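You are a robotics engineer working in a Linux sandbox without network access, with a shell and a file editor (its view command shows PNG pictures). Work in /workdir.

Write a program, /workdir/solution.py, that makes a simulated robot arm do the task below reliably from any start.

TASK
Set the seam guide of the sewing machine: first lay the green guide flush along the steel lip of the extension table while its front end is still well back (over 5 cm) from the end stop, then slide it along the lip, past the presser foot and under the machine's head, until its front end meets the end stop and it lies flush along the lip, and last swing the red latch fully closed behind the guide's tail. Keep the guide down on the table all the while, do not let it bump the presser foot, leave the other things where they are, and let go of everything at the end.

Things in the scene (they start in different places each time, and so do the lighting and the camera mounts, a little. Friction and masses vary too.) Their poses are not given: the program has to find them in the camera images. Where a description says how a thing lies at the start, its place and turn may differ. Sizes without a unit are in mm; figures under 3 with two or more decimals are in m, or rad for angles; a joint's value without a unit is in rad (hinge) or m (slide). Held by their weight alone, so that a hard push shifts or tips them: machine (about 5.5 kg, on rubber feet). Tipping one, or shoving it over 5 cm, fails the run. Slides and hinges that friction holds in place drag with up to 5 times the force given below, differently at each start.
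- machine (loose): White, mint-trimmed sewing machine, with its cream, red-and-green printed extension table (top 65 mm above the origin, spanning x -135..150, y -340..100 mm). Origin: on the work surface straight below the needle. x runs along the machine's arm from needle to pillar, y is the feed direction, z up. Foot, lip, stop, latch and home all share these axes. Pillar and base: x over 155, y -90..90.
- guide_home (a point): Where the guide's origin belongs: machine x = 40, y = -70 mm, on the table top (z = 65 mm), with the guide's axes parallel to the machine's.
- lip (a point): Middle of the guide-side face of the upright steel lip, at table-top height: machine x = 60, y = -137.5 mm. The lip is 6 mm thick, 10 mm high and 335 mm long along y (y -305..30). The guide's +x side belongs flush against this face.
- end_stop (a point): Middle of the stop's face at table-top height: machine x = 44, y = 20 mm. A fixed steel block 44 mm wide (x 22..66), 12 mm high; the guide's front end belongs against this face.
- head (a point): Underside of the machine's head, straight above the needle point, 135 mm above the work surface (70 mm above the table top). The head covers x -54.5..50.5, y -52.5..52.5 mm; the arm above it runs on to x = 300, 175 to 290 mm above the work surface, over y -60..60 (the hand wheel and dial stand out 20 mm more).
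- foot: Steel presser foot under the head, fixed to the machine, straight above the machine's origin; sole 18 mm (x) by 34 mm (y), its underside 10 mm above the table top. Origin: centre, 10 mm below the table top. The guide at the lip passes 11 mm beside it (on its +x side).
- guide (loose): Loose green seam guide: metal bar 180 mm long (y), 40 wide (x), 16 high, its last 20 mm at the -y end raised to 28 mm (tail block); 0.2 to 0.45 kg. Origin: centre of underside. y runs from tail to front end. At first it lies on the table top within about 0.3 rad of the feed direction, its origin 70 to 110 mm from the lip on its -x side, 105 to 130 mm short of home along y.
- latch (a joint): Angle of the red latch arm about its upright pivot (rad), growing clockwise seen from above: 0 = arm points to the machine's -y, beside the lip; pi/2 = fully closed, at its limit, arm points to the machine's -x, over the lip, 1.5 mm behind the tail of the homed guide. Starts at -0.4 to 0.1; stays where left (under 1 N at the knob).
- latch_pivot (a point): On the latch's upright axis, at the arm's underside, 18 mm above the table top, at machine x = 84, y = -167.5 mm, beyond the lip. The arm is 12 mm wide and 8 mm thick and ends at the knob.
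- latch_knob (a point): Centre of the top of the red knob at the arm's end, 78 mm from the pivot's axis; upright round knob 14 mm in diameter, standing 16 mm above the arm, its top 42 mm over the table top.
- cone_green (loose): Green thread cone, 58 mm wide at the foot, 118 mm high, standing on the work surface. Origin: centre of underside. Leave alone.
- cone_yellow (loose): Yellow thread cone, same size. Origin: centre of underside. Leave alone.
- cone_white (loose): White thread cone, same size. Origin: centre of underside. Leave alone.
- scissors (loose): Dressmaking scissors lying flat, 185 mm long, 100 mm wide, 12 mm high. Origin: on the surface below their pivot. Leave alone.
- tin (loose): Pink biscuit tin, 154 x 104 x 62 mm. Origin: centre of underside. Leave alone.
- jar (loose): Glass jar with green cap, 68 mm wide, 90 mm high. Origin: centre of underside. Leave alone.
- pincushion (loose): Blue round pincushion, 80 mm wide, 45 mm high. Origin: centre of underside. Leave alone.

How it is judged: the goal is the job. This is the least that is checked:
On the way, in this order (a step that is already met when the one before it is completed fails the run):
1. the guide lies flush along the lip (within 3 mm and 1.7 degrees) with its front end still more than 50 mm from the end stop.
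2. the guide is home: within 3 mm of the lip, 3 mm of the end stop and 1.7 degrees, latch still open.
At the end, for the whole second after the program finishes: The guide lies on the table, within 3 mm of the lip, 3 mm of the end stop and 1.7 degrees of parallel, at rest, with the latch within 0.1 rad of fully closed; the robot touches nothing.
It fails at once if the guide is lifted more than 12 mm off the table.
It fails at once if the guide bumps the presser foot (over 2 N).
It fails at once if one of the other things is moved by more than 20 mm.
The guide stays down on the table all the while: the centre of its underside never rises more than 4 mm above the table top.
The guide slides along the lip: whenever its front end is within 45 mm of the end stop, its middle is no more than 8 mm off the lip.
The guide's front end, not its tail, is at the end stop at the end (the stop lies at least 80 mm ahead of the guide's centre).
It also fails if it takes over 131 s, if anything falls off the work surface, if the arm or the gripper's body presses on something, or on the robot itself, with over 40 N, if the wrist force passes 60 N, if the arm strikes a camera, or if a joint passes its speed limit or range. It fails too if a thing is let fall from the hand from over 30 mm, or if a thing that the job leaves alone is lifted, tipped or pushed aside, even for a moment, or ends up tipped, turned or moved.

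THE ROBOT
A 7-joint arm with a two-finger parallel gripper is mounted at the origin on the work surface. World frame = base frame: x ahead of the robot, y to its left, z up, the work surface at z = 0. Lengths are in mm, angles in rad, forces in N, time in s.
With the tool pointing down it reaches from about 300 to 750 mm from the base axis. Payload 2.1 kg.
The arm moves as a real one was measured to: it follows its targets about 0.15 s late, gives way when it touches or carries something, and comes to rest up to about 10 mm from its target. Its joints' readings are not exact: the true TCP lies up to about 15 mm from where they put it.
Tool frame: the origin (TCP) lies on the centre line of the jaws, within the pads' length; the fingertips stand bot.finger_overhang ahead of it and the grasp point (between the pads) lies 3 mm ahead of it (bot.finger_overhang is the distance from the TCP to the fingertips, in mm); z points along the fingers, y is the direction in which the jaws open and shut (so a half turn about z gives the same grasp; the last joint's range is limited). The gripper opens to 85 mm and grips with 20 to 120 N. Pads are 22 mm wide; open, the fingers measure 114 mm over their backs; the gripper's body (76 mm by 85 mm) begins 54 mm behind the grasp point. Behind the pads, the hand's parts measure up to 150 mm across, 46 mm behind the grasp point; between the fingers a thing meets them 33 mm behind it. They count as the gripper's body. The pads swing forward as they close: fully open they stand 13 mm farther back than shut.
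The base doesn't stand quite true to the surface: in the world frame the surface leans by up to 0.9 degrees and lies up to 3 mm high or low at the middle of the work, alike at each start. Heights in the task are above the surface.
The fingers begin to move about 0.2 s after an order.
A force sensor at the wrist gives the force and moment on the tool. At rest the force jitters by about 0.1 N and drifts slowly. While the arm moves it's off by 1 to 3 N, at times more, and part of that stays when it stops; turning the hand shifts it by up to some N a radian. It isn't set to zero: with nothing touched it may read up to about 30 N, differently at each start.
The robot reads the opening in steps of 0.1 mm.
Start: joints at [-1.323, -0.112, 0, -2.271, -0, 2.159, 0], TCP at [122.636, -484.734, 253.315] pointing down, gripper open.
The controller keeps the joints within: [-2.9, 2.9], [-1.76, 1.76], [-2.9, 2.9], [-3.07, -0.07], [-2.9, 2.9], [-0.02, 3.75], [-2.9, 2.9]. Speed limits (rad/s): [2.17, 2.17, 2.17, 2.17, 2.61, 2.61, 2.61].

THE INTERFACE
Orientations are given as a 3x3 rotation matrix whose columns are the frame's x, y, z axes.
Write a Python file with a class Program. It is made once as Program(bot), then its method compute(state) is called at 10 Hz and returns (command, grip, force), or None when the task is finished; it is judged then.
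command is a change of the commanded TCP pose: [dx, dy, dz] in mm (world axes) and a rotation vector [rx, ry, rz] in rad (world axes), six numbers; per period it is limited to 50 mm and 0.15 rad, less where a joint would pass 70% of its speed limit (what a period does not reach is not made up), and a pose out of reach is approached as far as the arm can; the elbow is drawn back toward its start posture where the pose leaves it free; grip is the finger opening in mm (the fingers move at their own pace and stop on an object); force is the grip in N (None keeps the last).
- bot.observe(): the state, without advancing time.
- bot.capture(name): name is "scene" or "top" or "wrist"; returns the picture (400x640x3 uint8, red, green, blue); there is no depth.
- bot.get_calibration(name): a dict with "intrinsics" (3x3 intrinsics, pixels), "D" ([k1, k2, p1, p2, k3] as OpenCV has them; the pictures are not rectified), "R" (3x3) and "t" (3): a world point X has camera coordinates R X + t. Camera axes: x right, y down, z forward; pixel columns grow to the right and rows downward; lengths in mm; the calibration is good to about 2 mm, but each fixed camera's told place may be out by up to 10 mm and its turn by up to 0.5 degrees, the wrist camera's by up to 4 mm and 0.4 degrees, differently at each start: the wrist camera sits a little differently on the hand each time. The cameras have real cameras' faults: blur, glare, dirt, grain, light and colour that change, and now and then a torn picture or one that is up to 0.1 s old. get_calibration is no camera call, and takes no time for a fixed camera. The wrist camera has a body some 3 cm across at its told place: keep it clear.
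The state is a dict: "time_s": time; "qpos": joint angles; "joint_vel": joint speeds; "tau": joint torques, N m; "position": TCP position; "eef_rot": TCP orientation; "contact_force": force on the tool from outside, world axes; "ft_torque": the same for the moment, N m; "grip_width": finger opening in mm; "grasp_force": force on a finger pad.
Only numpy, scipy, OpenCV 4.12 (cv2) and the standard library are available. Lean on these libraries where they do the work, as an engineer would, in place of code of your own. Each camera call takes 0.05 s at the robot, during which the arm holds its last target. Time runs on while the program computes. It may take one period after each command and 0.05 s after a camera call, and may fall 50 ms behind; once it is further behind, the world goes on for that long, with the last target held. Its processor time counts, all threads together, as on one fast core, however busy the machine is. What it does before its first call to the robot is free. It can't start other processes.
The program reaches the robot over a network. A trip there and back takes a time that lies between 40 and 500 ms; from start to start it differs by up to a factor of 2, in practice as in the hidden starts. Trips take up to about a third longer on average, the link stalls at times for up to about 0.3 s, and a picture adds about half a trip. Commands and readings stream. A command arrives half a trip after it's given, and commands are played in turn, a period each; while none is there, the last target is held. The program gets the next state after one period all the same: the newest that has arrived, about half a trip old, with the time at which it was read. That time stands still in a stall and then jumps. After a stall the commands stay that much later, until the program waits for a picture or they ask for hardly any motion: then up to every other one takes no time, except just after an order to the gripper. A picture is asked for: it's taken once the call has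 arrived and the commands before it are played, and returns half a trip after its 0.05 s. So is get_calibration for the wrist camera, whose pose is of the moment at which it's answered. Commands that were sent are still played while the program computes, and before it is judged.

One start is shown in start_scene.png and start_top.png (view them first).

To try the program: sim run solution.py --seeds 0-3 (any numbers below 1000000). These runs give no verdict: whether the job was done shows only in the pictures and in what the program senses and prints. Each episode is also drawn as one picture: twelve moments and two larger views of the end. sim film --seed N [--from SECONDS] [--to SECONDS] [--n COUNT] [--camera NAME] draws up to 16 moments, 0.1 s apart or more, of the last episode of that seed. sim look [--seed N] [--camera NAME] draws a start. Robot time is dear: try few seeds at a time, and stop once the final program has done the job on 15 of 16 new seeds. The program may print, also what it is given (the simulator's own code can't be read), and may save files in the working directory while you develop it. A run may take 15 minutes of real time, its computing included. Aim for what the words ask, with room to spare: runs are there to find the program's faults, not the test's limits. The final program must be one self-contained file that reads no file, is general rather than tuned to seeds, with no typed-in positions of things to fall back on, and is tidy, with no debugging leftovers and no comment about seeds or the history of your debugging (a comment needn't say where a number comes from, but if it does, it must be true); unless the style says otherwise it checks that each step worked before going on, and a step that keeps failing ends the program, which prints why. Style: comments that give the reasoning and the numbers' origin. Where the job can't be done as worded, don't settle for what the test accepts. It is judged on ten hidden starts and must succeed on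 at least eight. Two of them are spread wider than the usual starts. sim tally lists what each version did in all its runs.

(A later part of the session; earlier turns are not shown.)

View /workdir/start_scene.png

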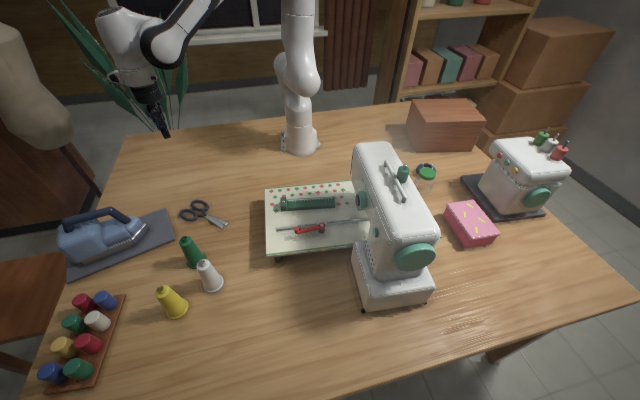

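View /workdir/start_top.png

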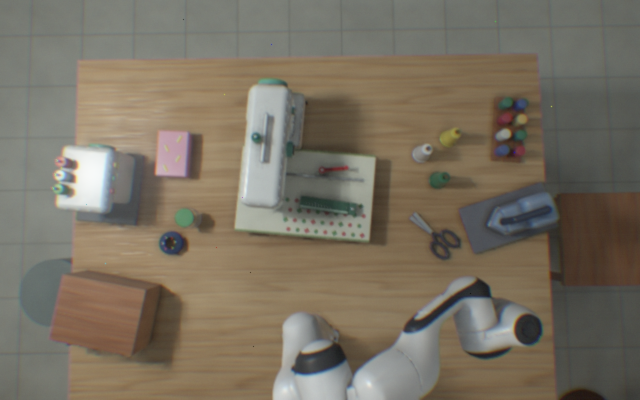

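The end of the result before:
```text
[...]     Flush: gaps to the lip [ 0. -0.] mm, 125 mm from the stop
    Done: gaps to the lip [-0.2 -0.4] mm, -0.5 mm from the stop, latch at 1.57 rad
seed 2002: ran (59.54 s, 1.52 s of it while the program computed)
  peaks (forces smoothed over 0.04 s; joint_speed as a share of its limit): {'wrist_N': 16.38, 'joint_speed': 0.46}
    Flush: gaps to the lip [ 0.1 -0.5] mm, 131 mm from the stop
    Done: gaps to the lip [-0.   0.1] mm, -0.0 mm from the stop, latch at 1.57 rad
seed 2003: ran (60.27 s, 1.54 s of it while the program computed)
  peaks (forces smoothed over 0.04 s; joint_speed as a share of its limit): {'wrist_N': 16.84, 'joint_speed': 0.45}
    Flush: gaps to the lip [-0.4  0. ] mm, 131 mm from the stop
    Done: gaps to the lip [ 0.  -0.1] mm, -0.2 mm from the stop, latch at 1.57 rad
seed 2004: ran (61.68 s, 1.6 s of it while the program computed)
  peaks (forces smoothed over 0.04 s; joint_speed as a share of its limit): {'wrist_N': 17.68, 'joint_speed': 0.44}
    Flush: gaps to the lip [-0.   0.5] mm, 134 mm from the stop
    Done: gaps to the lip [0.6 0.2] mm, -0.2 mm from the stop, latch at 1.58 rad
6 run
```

```bash
cd /workdir; sim run solution.py --seeds 2005-2010 | grep -v -E 'drawn|printed'
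```

```bash
cd /workdir; sed -n '/^class Program/,$p' solution.py
```

```text
seed 2005: ran (59.57 s, 1.49 s of it while the program computed)
  peaks (forces smoothed over 0.04 s; joint_speed as a share of its limit): {'wrist_N': 16.63, 'joint_speed': 0.46}
    Flush: gaps to the lip [ 0.3 -0. ] mm, 118 mm from the stop
    Done: gaps to the lip [-0.1  0.1] mm, -0.3 mm from the stop, latch at 1.58 rad
seed 2006: ran (61.11 s, 1.47 s of it while the program computed)
  peaks (forces smoothed over 0.04 s; joint_speed as a share of its limit): {'wrist_N': 12.74, 'joint_speed': 0.49}
    Flush: gaps to the lip [-0.1  0. ] mm, 109 mm from the stop
    Done: gaps to the lip [ 0.3 -0.4] mm, -0.2 mm from the stop, latch at 1.57 rad
seed 2007: ran (58.98 s, 1.4 s of it while the program computed)
  peaks (forces smoothed over 0.04 s; joint_speed as a share of its limit): {'wrist_N': 16.85, 'joint_speed': 0.45}
    Flush: gaps to the lip [-0.1  0.2] mm, 117 mm from the stop
    Done: gaps to the lip [0.1 0.1] mm, -0.1 mm from the stop, latch at 1.57 rad
seed 2008: ran (60.73 s, 1.55 s of it while the program computed)
  peaks (forces smoothed over 0.04 s; joint_speed as a share of its limit): {'wrist_N': 16.14, 'joint_speed': 0.45}
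    Flush: gaps to the lip [ 0.1 -0. ] mm, 113 mm from the stop
    Done: gaps to the lip [-0.   0.2] mm, -0.6 mm from the stop, latch at 1.57 rad
seed 2009: ran (59.52 s, 1.55 s of it while the program computed)
  peaks (forces smoothed over 0.04 s; joint_speed as a share of its limit): {'wrist_N': 13.04, 'joint_speed': 0.46}
    Flush: gaps to the lip [-0.6 -0. ] mm, 127 mm from the stop
    Done: gaps to the lip [-0.2 -0.3] mm, 0.1 mm from the stop, latch at 1.57 rad
seed 2010: ran (61.64 s, 1.41 s of it while the program computed)
  peaks (forces smoothed over 0.04 s; joint_speed as a share of its limit): {'wrist_N': 12.57, 'joint_speed': 0.45}
    Flush: gaps to the lip [0.3 0.4] mm, 118 mm from the stop
    Done: gaps to the lip [0.7 0.1] mm, -0.0 mm from the stop, latch at 1.58 rad
6 run
```

```text
class Program:
    def __init__(self, bot):
        self.bot = bot
        self.arm = Arm(bot)
        # The arm is still now, so the wrist camera's pose on the hand can be read off.
        self.lens = bot.get_calibration("wrist")
        self.tool_to_camera = frame(self.lens["R"], self.lens["t"]) @ self.arm.tool
        self.guide = self.latch = None
        self.height_error = 0.0          # how far the fingertips' height reads too high
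        self.giving_up = False
        self.script = self.run()

    def compute(self, state):
        self.arm.state = state
        try:
            force = np.linalg.norm(self.arm.wrench[:3])
            if force > FORCE_LIMIT and not self.giving_up:
                raise Failure(f"unexpected force of {force:.0f} N")
            return next(self.script, None)
        except Failure as why:
            print(f"Giving up at {state['time_s']:.0f} s: {why}")
            self.giving_up = True
            self.script = self.let_go()
            return next(self.script)

    def run(self):
        yield from self.survey()
        yield from self.retry(self.set_guide, "the guide is not home")
        yield from self.retry(self.close_latch, "the latch is not closed")
        if not self.guide_is_home(2.5):
            raise Failure(f"the guide has left home and lies at {self.guide.round(2)}")
        print(f"Done: gaps to the lip {lip_gaps(self.guide).round(1)} mm, "
              f"{HOME[1] - self.guide[1]:.1f} mm from the stop, latch at {self.latch:.2f} rad")

    @staticmethod
    def retry(step, complaint, tries=3):
        for _ in range(tries):
            if (yield from step()):
                return
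        raise Failure(f"{complaint} after {tries} tries")

    def guide_is_home(self, tolerance):
        return lip_gaps(self.guide).max() < tolerance and abs(self.guide[1] - HOME[1]) < tolerance

    # -- looking

    def wrist_view(self):
        image = self.bot.capture("wrist")
        self.arm.state = self.bot.observe()
        return View(image, self.lens, self.tool_to_camera @ np.linalg.inv(self.arm.tool) @ self.arm.table)

    def look(self, guess=None, latch=False):
        """Renew the table frame and the guide's pose, and the latch's angle if asked.

        Without a guess of the guide's pose, everything is searched for widely.
        """
        for attempt in range(4):
            if attempt and self.arm.opening > 0:
                # Glare and dirt move with the viewpoint, and an open hand is free to shift.
                yield from self.arm.move(self.arm.ref + [-12, -12, 10, 0, 0, 0], 40.0)
            yield from self.arm.rest()
            view = self.wrist_view()
            table, first = self.arm.table, guess is None
            if first:
                shift = find_print(view)
                table, view.pose = table @ shift, view.pose @ shift
            shift = fit_dots(view, *((15.0, 0.04) if first else (5.0, 0.008)))
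            if shift is None:
                continue
            table, view.pose = table @ shift, view.pose @ shift
            if first:                    # about the middle of the stated range of starts
                guide = find_guide(view, [-30.0, -187.0, 0.0], WHOLE_BAR, 60.0, 0.8)
            else:
                guide = find_guide(view, guess, MID_BAR, 14.0, 0.1)
            angle = find_latch(view) if latch else self.latch
            if guide is not None and (angle is not None or not latch):
                self.arm.set_table(table)
                self.guide, self.latch = guide, angle
                return
        raise Failure("cannot make out the table's print, the guide or the latch")

    def survey(self):
        """Find the table from above, then take a close look at all that is on it."""
        lens = self.bot.get_calibration("top")
        for _ in range(4):
            table = find_table(View(self.bot.capture("top"), lens, frame(lens["R"], lens["t"])))
            if table is not None:
                break
        else:
            raise Failure("cannot find the machine's table")
        self.arm.set_table(table)
        # High enough to see the whole print and to pass over the cones, and 150 mm
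        # from the machine's arm.
        yield from self.arm.move([10, -215, 160, 0, 0, 0], 200.0)
        yield from self.look(latch=True)

    def inspect(self):
        """Look at the homed guide and the latch from between the open fingers."""
        yield from self.arm.move([25, -190, 120, 0, 0, 0], 80.0, 0.8)
        # Only here is there room for the open hand's 150 mm beside the machine's arm.
        self.arm.opening = 85.0
        yield from self.arm.wait(0.6)
        yield from self.look(self.guide, latch=True)

    # -- the guide

    def set_guide(self):
        yield from self.retry(self.grasp, "no grip on the tail block")
        yield from self.retry(self.lay_flush, "the guide is not flush with the lip")
        print(f"Flush: gaps to the lip {lip_gaps(self.guide).round(1)} mm, "
              f"{HOME[1] - self.guide[1]:.0f} mm from the stop")
        yield from self.slide_home()
        yield from self.let_go()
        yield from self.inspect()
        return self.guide_is_home(1.8)

    def over_block(self, height):
        return np.r_[offset(self.guide, 0, BLOCK_Y), height, 0, 0, self.guide[2]]

    def guide_in_hand(self):
        """Where the guide lies if its tail block is between the pads."""
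        pose = self.arm.pose
        return np.r_[offset(pose[[X, Y, YAW]], 0, -BLOCK_Y), pose[YAW]]

    def grasp(self):
        """Straddle the tail block, let the front finger land on the bar, and close."""
        arm = self.arm
        arm.opening = STRADDLE
        yield from arm.move(self.over_block(50), 90.0)
        yield from arm.settle(3.0, 0.02, 2.0)
        yield from self.look(self.guide)
        yield from arm.tare()
        yield from arm.move(self.over_block(38), 20.0, 0.1)
        yield from arm.settle(2.0, 0.009)
        arm.frozen = {Z}
        while arm.wrench[Z] < 3.0 and arm.ref[Z] > -10:
            arm.ref[Z] -= 1.0
            yield arm.step()
            if arm.wrench[Z] >= 3.0:     # a true touch lasts; the sensor's error in motion does not
                yield from arm.wait(0.5)
        # A finger that lands on the block instead stops 12 mm higher.
        if arm.pose[Z] < BAR_HEIGHT + 7 and arm.wrench[Z] >= 3.0:
            arm.opening, arm.loads, arm.frozen = 0.0, {Z: 4.0}, {X, Y, TILT_X, TILT_Y, YAW}
            yield from arm.wait(1.4)
            if abs(arm.state["grip_width"] - BLOCK_LENGTH) < 3:
                self.height_error = arm.pose[Z] - BAR_HEIGHT
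                yield from self.look(self.guide_in_hand())
                arm.frozen, arm.loads = set(), {Z: PRESS_DOWN}
                return True
        yield from self.let_go()
        yield from self.look(self.guide)
        return False

    def hand_for(self, guide):
        """The reference that takes the held guide, as last seen, to a new pose."""
        motion = planar(*guide) @ np.linalg.inv(planar(*self.guide))
        goal = self.arm.ref.copy()
        goal[:3] = transform(motion, goal[:3])
        goal[YAW] += guide[2] - self.guide[2]
        return goal

    def lay_flush(self):
        """Turn the guide parallel, bring it to the lip at the same y, and press it on."""
        arm = self.arm
        arm.loads = {Z: PRESS_DOWN}
        # Keep the tail 10 mm short of the lip's end.
        goal = self.hand_for([HOME[0], max(self.guide[1], -205.0), 0.0])
        yield from arm.move(goal, 25.0, 0.12)
        yield from arm.settle(1.5, 0.01, 3.0)
        # The table's friction is now taken up; this much more closes what gap is left.
        arm.frozen = {X, YAW}
        yield from arm.move(goal + [4, 0, 0, 0, 0, -0.015], 8.0, 0.03)
        yield from self.look(self.guide_in_hand())
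        arm.frozen = set()
        return lip_gaps(self.guide).max() < 1.5

    def slide_home(self):
        """Slide the guide along the lip until the end stop holds it."""
        arm = self.arm
        start, end = arm.pose, self.hand_for(HOME)[Y]
        # The moment puts the lip's push at the guide's middle, so both ends bear on it.
        arm.loads = {Z: PRESS_DOWN, X: -PRESS_LIP, YAW: PRESS_LIP * -BLOCK_Y / 1000}
        arm.frozen = {Y}
        drag, track = [], deque(maxlen=6)
        while True:
            pose, push = arm.pose, -arm.wrench[Y]
            left = end - pose[Y]
            track.append(pose[Y])
            # The front end passes 11 mm from the presser foot.
            astray = start[X] - pose[X] + (HALF_LENGTH - BLOCK_Y) * (pose[YAW] - start[YAW])
            if astray > 8:
                raise Failure("the guide is leaving the lip")
            if left > 8 or not drag:
                drag.append(push)
            elif push > np.median(drag[-10:]) + 3 and np.ptp(track) < 1.0:
                break
            if arm.ref[Y] > end + 40:
                raise Failure("the end stop was not felt")
            # Slow down near the stop: the command runs on for the delay after contact.
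            arm.ref[Y] += PERIOD * np.clip(left - 8, 7.0, 22.0)
            yield arm.step()
        # Ease off, or the hand springs towards the head when the jaws open.
        arm.ref[Y] -= 6.0
        yield from self.look(self.guide_in_hand())

    def let_go(self):
        """Open the jaws, let the preloads off and lift the fingertips above the knob (42 mm)."""
        arm = self.arm
        arm.frozen = set(range(6))
        arm.opening = max(arm.opening, STRADDLE)
        yield from arm.wait(0.9)
        yield from arm.free()
        yield from arm.move(np.r_[arm.ref[:2], max(arm.ref[Z], 52), arm.ref[3:]], 35.0)

    # -- the latch

    def behind_knob(self, angle, gap, height, lean=0.0):
        """Shut fingers with their flat back to the latch, `gap` from its centre line."""
        # The 22 mm pad, centred 5 mm inside the knob, bears on the knob or on the arm.
        tip = transform(planar(*PIVOT, -angle), [gap, 5 - KNOB_RADIUS, height + self.height_error])
        return np.r_[tip, 0, -lean, CLOSED - angle]

    def close_latch(self):
        arm = self.arm
        # The fingertips run level with the latch's arm (18 to 26 mm), high enough to
        # clear the 10 mm lip when joint friction lets them sag by 7 mm.
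        # Knob and finger are 7 + 14 mm thick at most, so a gap of 32 leaves 11 mm.
        height, clear = 24.0, 32.0
        # Beyond 730 mm the elbow nears full stretch. Leaning the hand saves reach,
        # as the wrist is some 300 mm above the fingertips.
        start = transform(arm.table, self.behind_knob(self.latch, clear, height)[:3])
        lean = np.clip((np.linalg.norm(start[:2]) - 730) / 300, 0, 0.25)
        arm.opening = 0.0
        yield from arm.move(self.behind_knob(self.latch, clear, 62, lean), 90.0, 0.8)
        yield from arm.settle(3.0, 0.03, 3.0)
        yield from arm.tare()
        yield from arm.move(self.behind_knob(self.latch, clear, height, lean), 25.0)
        yield from arm.settle(3.0, 0.04, 2.0)
        if arm.wrench[Z] < 6:            # otherwise the fingers have come down on the knob
            yield from self.swing(height, lean)
        yield from arm.move(np.r_[arm.ref[:2], 65, arm.ref[3:]], 40.0)
        yield from self.inspect()
        return self.latch > CLOSED - 0.06

    def swing(self, height, lean):
        """Push the latch round to its limit, turning the hand with it, and back away."""
        arm = self.arm
        touching = 16.0                  # the knob's radius and the finger near its tip
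        yield from arm.move(self.behind_knob(self.latch, touching, height, lean), 20.0)
        # The latch drags with 5 N at most: 15 N on the way means that something has
        # caught, and 8 N at the end that the latch is at its limit.
        for angle in np.r_[np.arange(self.latch, CLOSED, 0.025), CLOSED]:
            if np.linalg.norm(arm.wrench[:3]) > 15:
                break
            arm.ref = self.behind_knob(angle, touching, height, lean)
            yield arm.step()
        else:
            arm.frozen = set(range(6))
            for _ in range(35):
                if -arm.wrench[Y] > 8:
                    break
                arm.ref[Y] += 0.7
                yield arm.step()
        yield from arm.free()
        yield from arm.move(np.r_[offset(arm.ref[[X, Y, YAW]], 0, -14), arm.ref[Z:]], 25.0)
```

```bash
cd /workdir; sim run solution.py --seeds 2011-2015 | grep -v -E 'drawn|printed'; sim tally; python3 -c "
import cv2,glob,numpy as np
ims=[cv2.imread(glob.glob('pics/film_*_%d.png'%s)[0]) for s in range(2000,2016)]
ims=[cv2.resize(np.hstack([i[675:1050,:600],cv2.resize(i[:225,:300],(500,375)),cv2.resize(i[450:675,900:1200],(500,375))]),None,fx=.58,fy=.58,interpolation=cv2.INTER_AREA) for i in ims]
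cv2.imwrite('z.png',np.vstack([np.hstack(ims[i:i+2]) for i in range(0,16,2)]))"
```

View /workdir/z.png

```text
seed 2011: ran (62.88 s, 1.66 s of it while the program computed)
  peaks (forces smoothed over 0.04 s; joint_speed as a share of its limit): {'wrist_N': 14.79, 'joint_speed': 0.46}
    Flush: gaps to the lip [ 0. -0.] mm, 122 mm from the stop
    Done: gaps to the lip [0.4 0.3] mm, -0.0 mm from the stop, latch at 1.58 rad
seed 2012: ran (61.66 s, 1.65 s of it while the program computed)
  peaks (forces smoothed over 0.04 s; joint_speed as a share of its limit): {'wrist_N': 16.58, 'joint_speed': 0.46}
    Flush: gaps to the lip [-0.1 -0.1] mm, 114 mm from the stop
    Done: gaps to the lip [-0.  -0.4] mm, -0.2 mm from the stop, latch at 1.57 rad
seed 2013: ran (59.09 s, 1.48 s of it while the program computed)
  peaks (forces smoothed over 0.04 s; joint_speed as a share of its limit): {'wrist_N': 17.74, 'joint_speed': 0.43}
    Flush: gaps to the lip [-0.   0.3] mm, 119 mm from the stop
    Done: gaps to the lip [0.2 0.3] mm, -0.0 mm from the stop, latch at 1.58 rad
seed 2014: ran (59.52 s, 1.53 s of it while the program computed)
  peaks (forces smoothed over 0.04 s; joint_speed as a share of its limit): {'wrist_N': 15.84, 'joint_speed': 0.47}
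    Flush: gaps to the lip [-0.3 -0.1] mm, 108 mm from the stop
    Done: gaps to the lip [0.  0.2] mm, -0.1 mm from the stop, latch at 1.58 rad
seed 2015: ran (64.46 s, 1.4 s of it while the program computed)
  peaks (forces smoothed over 0.04 s; joint_speed as a share of its limit): {'wrist_N': 17.33, 'joint_speed': 0.44}
    Flush: gaps to the lip [0.2 0.4] mm, 132 mm from the stop
    Done: gaps to the lip [0.2 0.4] mm, -0.0 mm from the stop, latch at 1.57 rad
5 run
version 1, dev/probe0.py: 1 runs, on seeds 0; peak wrist force 0 N, highest fall 0 mm, largest shift of a thing to be left alone 0 mm
version 2, dev/probe1.py: 1 runs, on seeds 1; peak wrist force 14 N, highest fall 0 mm, largest shift of a thing to be left alone 0 mm
version 3, dev/logged.py: 1 runs, on seeds 1; peak wrist force 16 N, highest fall 0 mm, largest shift of a thing to be left alone 0 mm
version 4, dev/logged.py: 1 runs, on seeds 1; peak wrist force 16 N, highest fall 0 mm, largest shift of a thing to be left alone 0 mm
version 5, dev/logged.py: 4 runs, on seeds 9,11,18,20; peak wrist force 17 N, highest fall 0 mm, largest shift of a thing to be left alone 0 mm
version 6, dev/logged.py: 4 runs, on seeds 26,36,48,56; peak wrist force 17 N, highest fall 0 mm, largest shift of a thing to be left alone 0 mm
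version 7, dev/faulty.py: 1 runs, on seeds 58; peak wrist force 19 N, highest fall 0 mm, largest shift of a thing to be left alone 0 mm
version 8, solution.py: 10 runs, on seeds 1000-1009; peak wrist force 17 N, highest fall 0 mm, largest shift of a thing to be left alone 0 mm
version 9, dev/logged.py: 1 runs, on seeds 1005; peak wrist force 1 N, highest fall 0 mm, largest shift of a thing to be left alone 0 mm
version 10, solution.py as it stands: 17 runs, on seeds 1005,2000-2015; peak wrist force 18 N, highest fall 0 mm, largest shift of a thing to be left alone 0 mm
```

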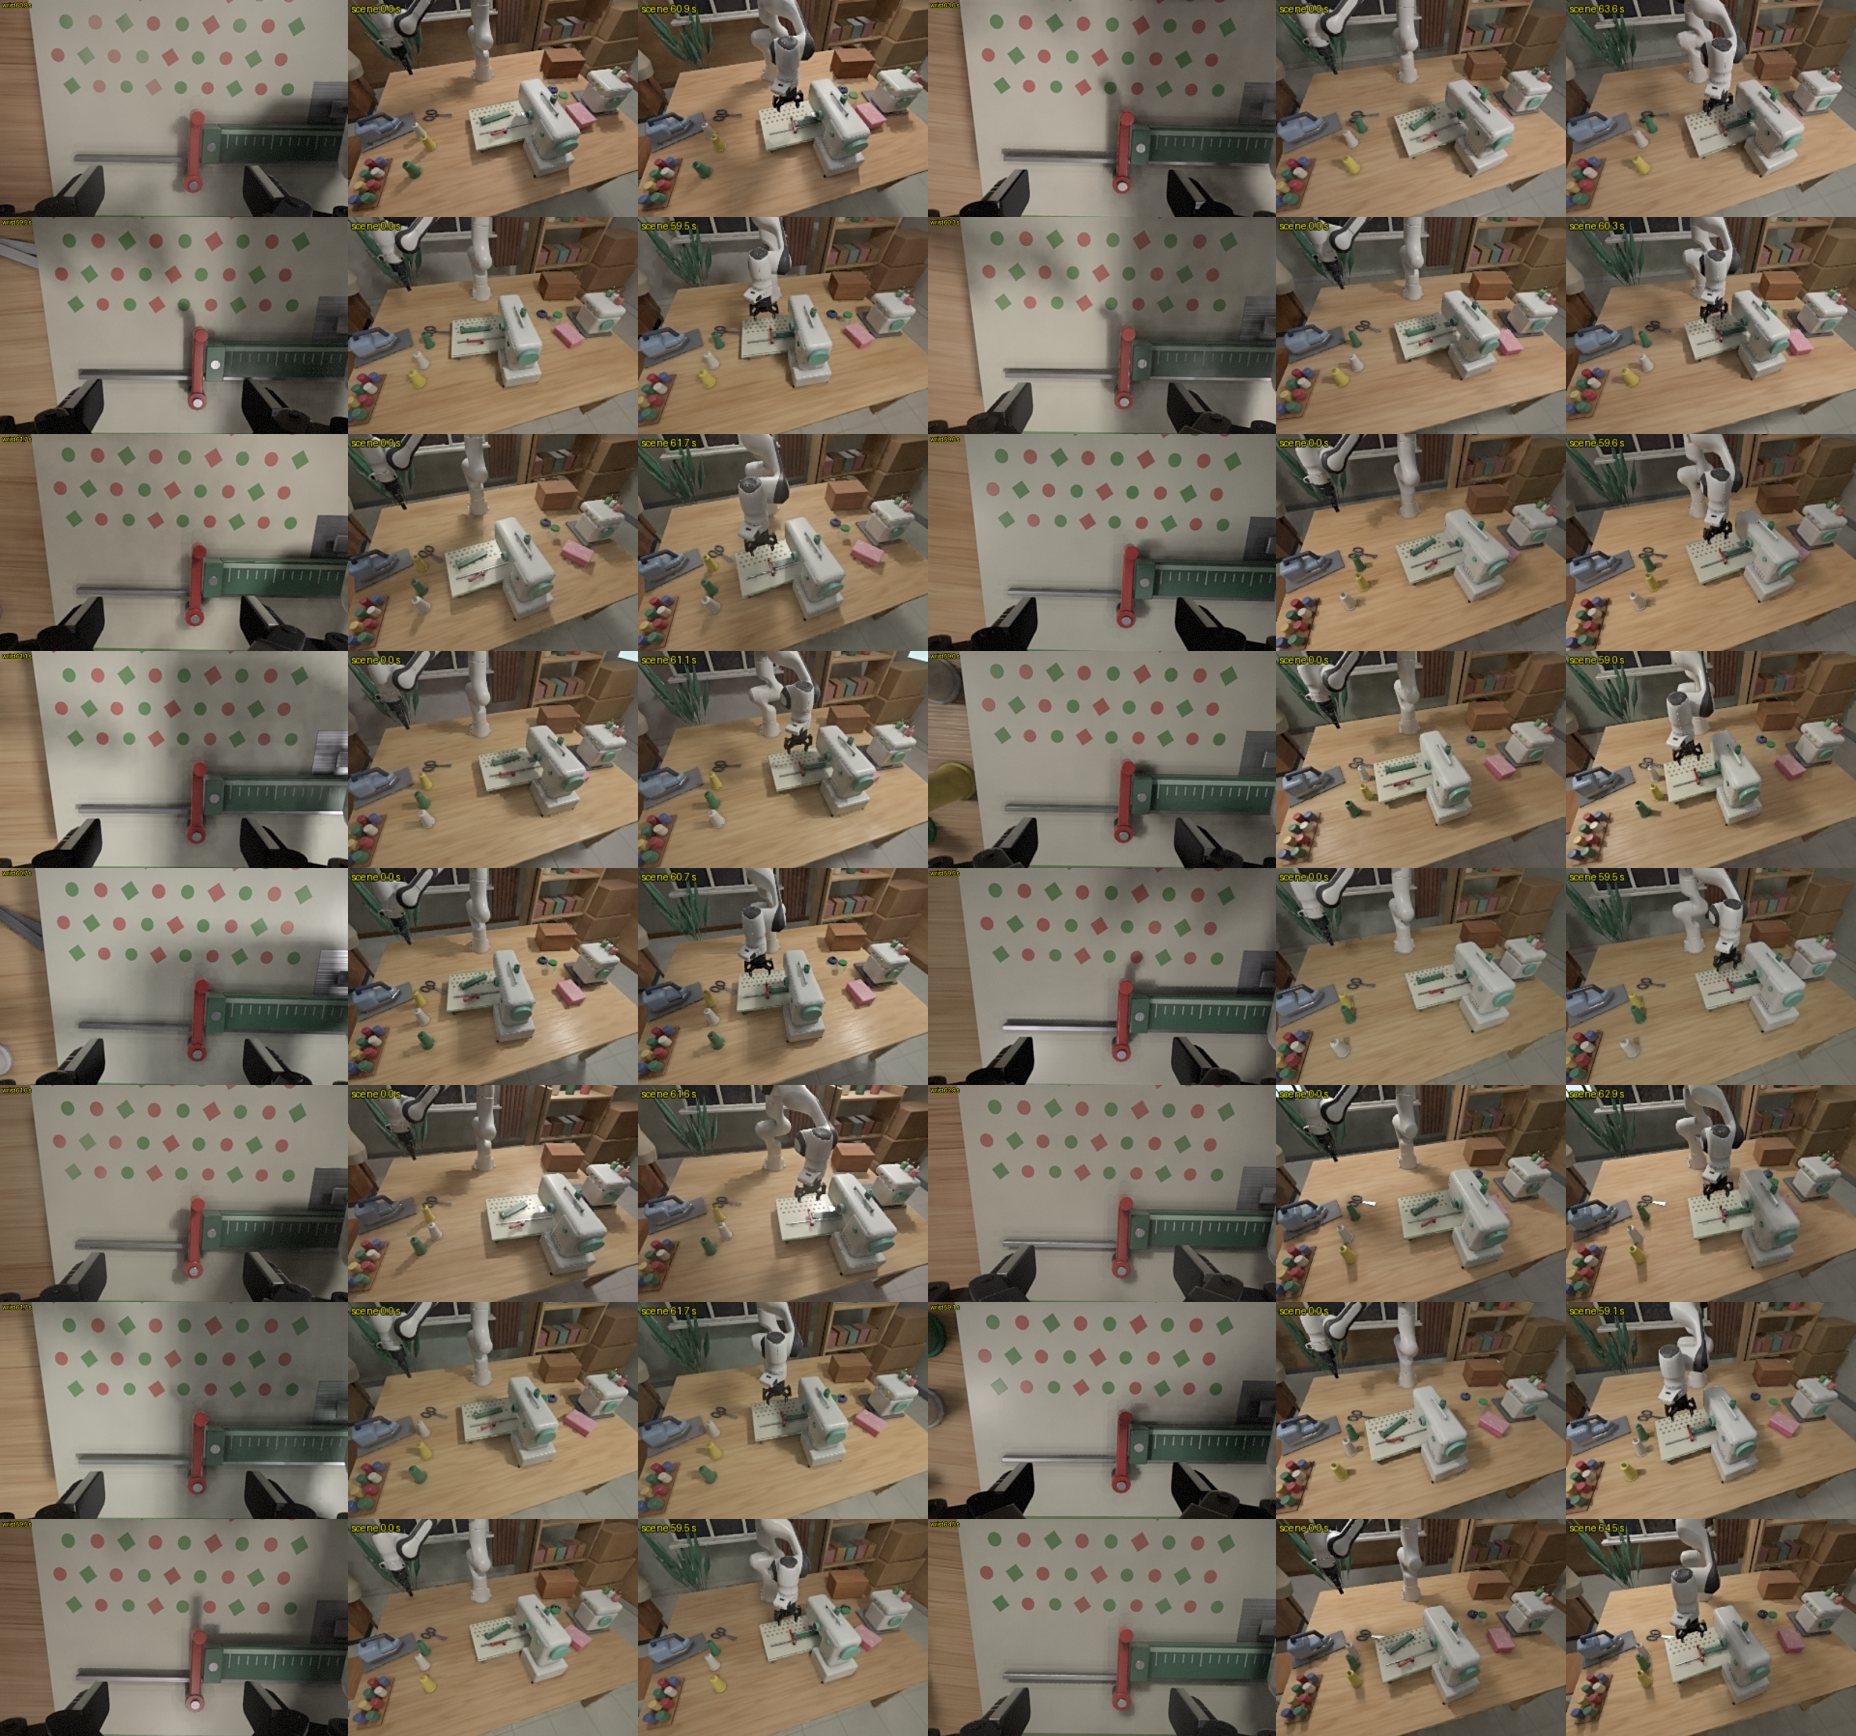

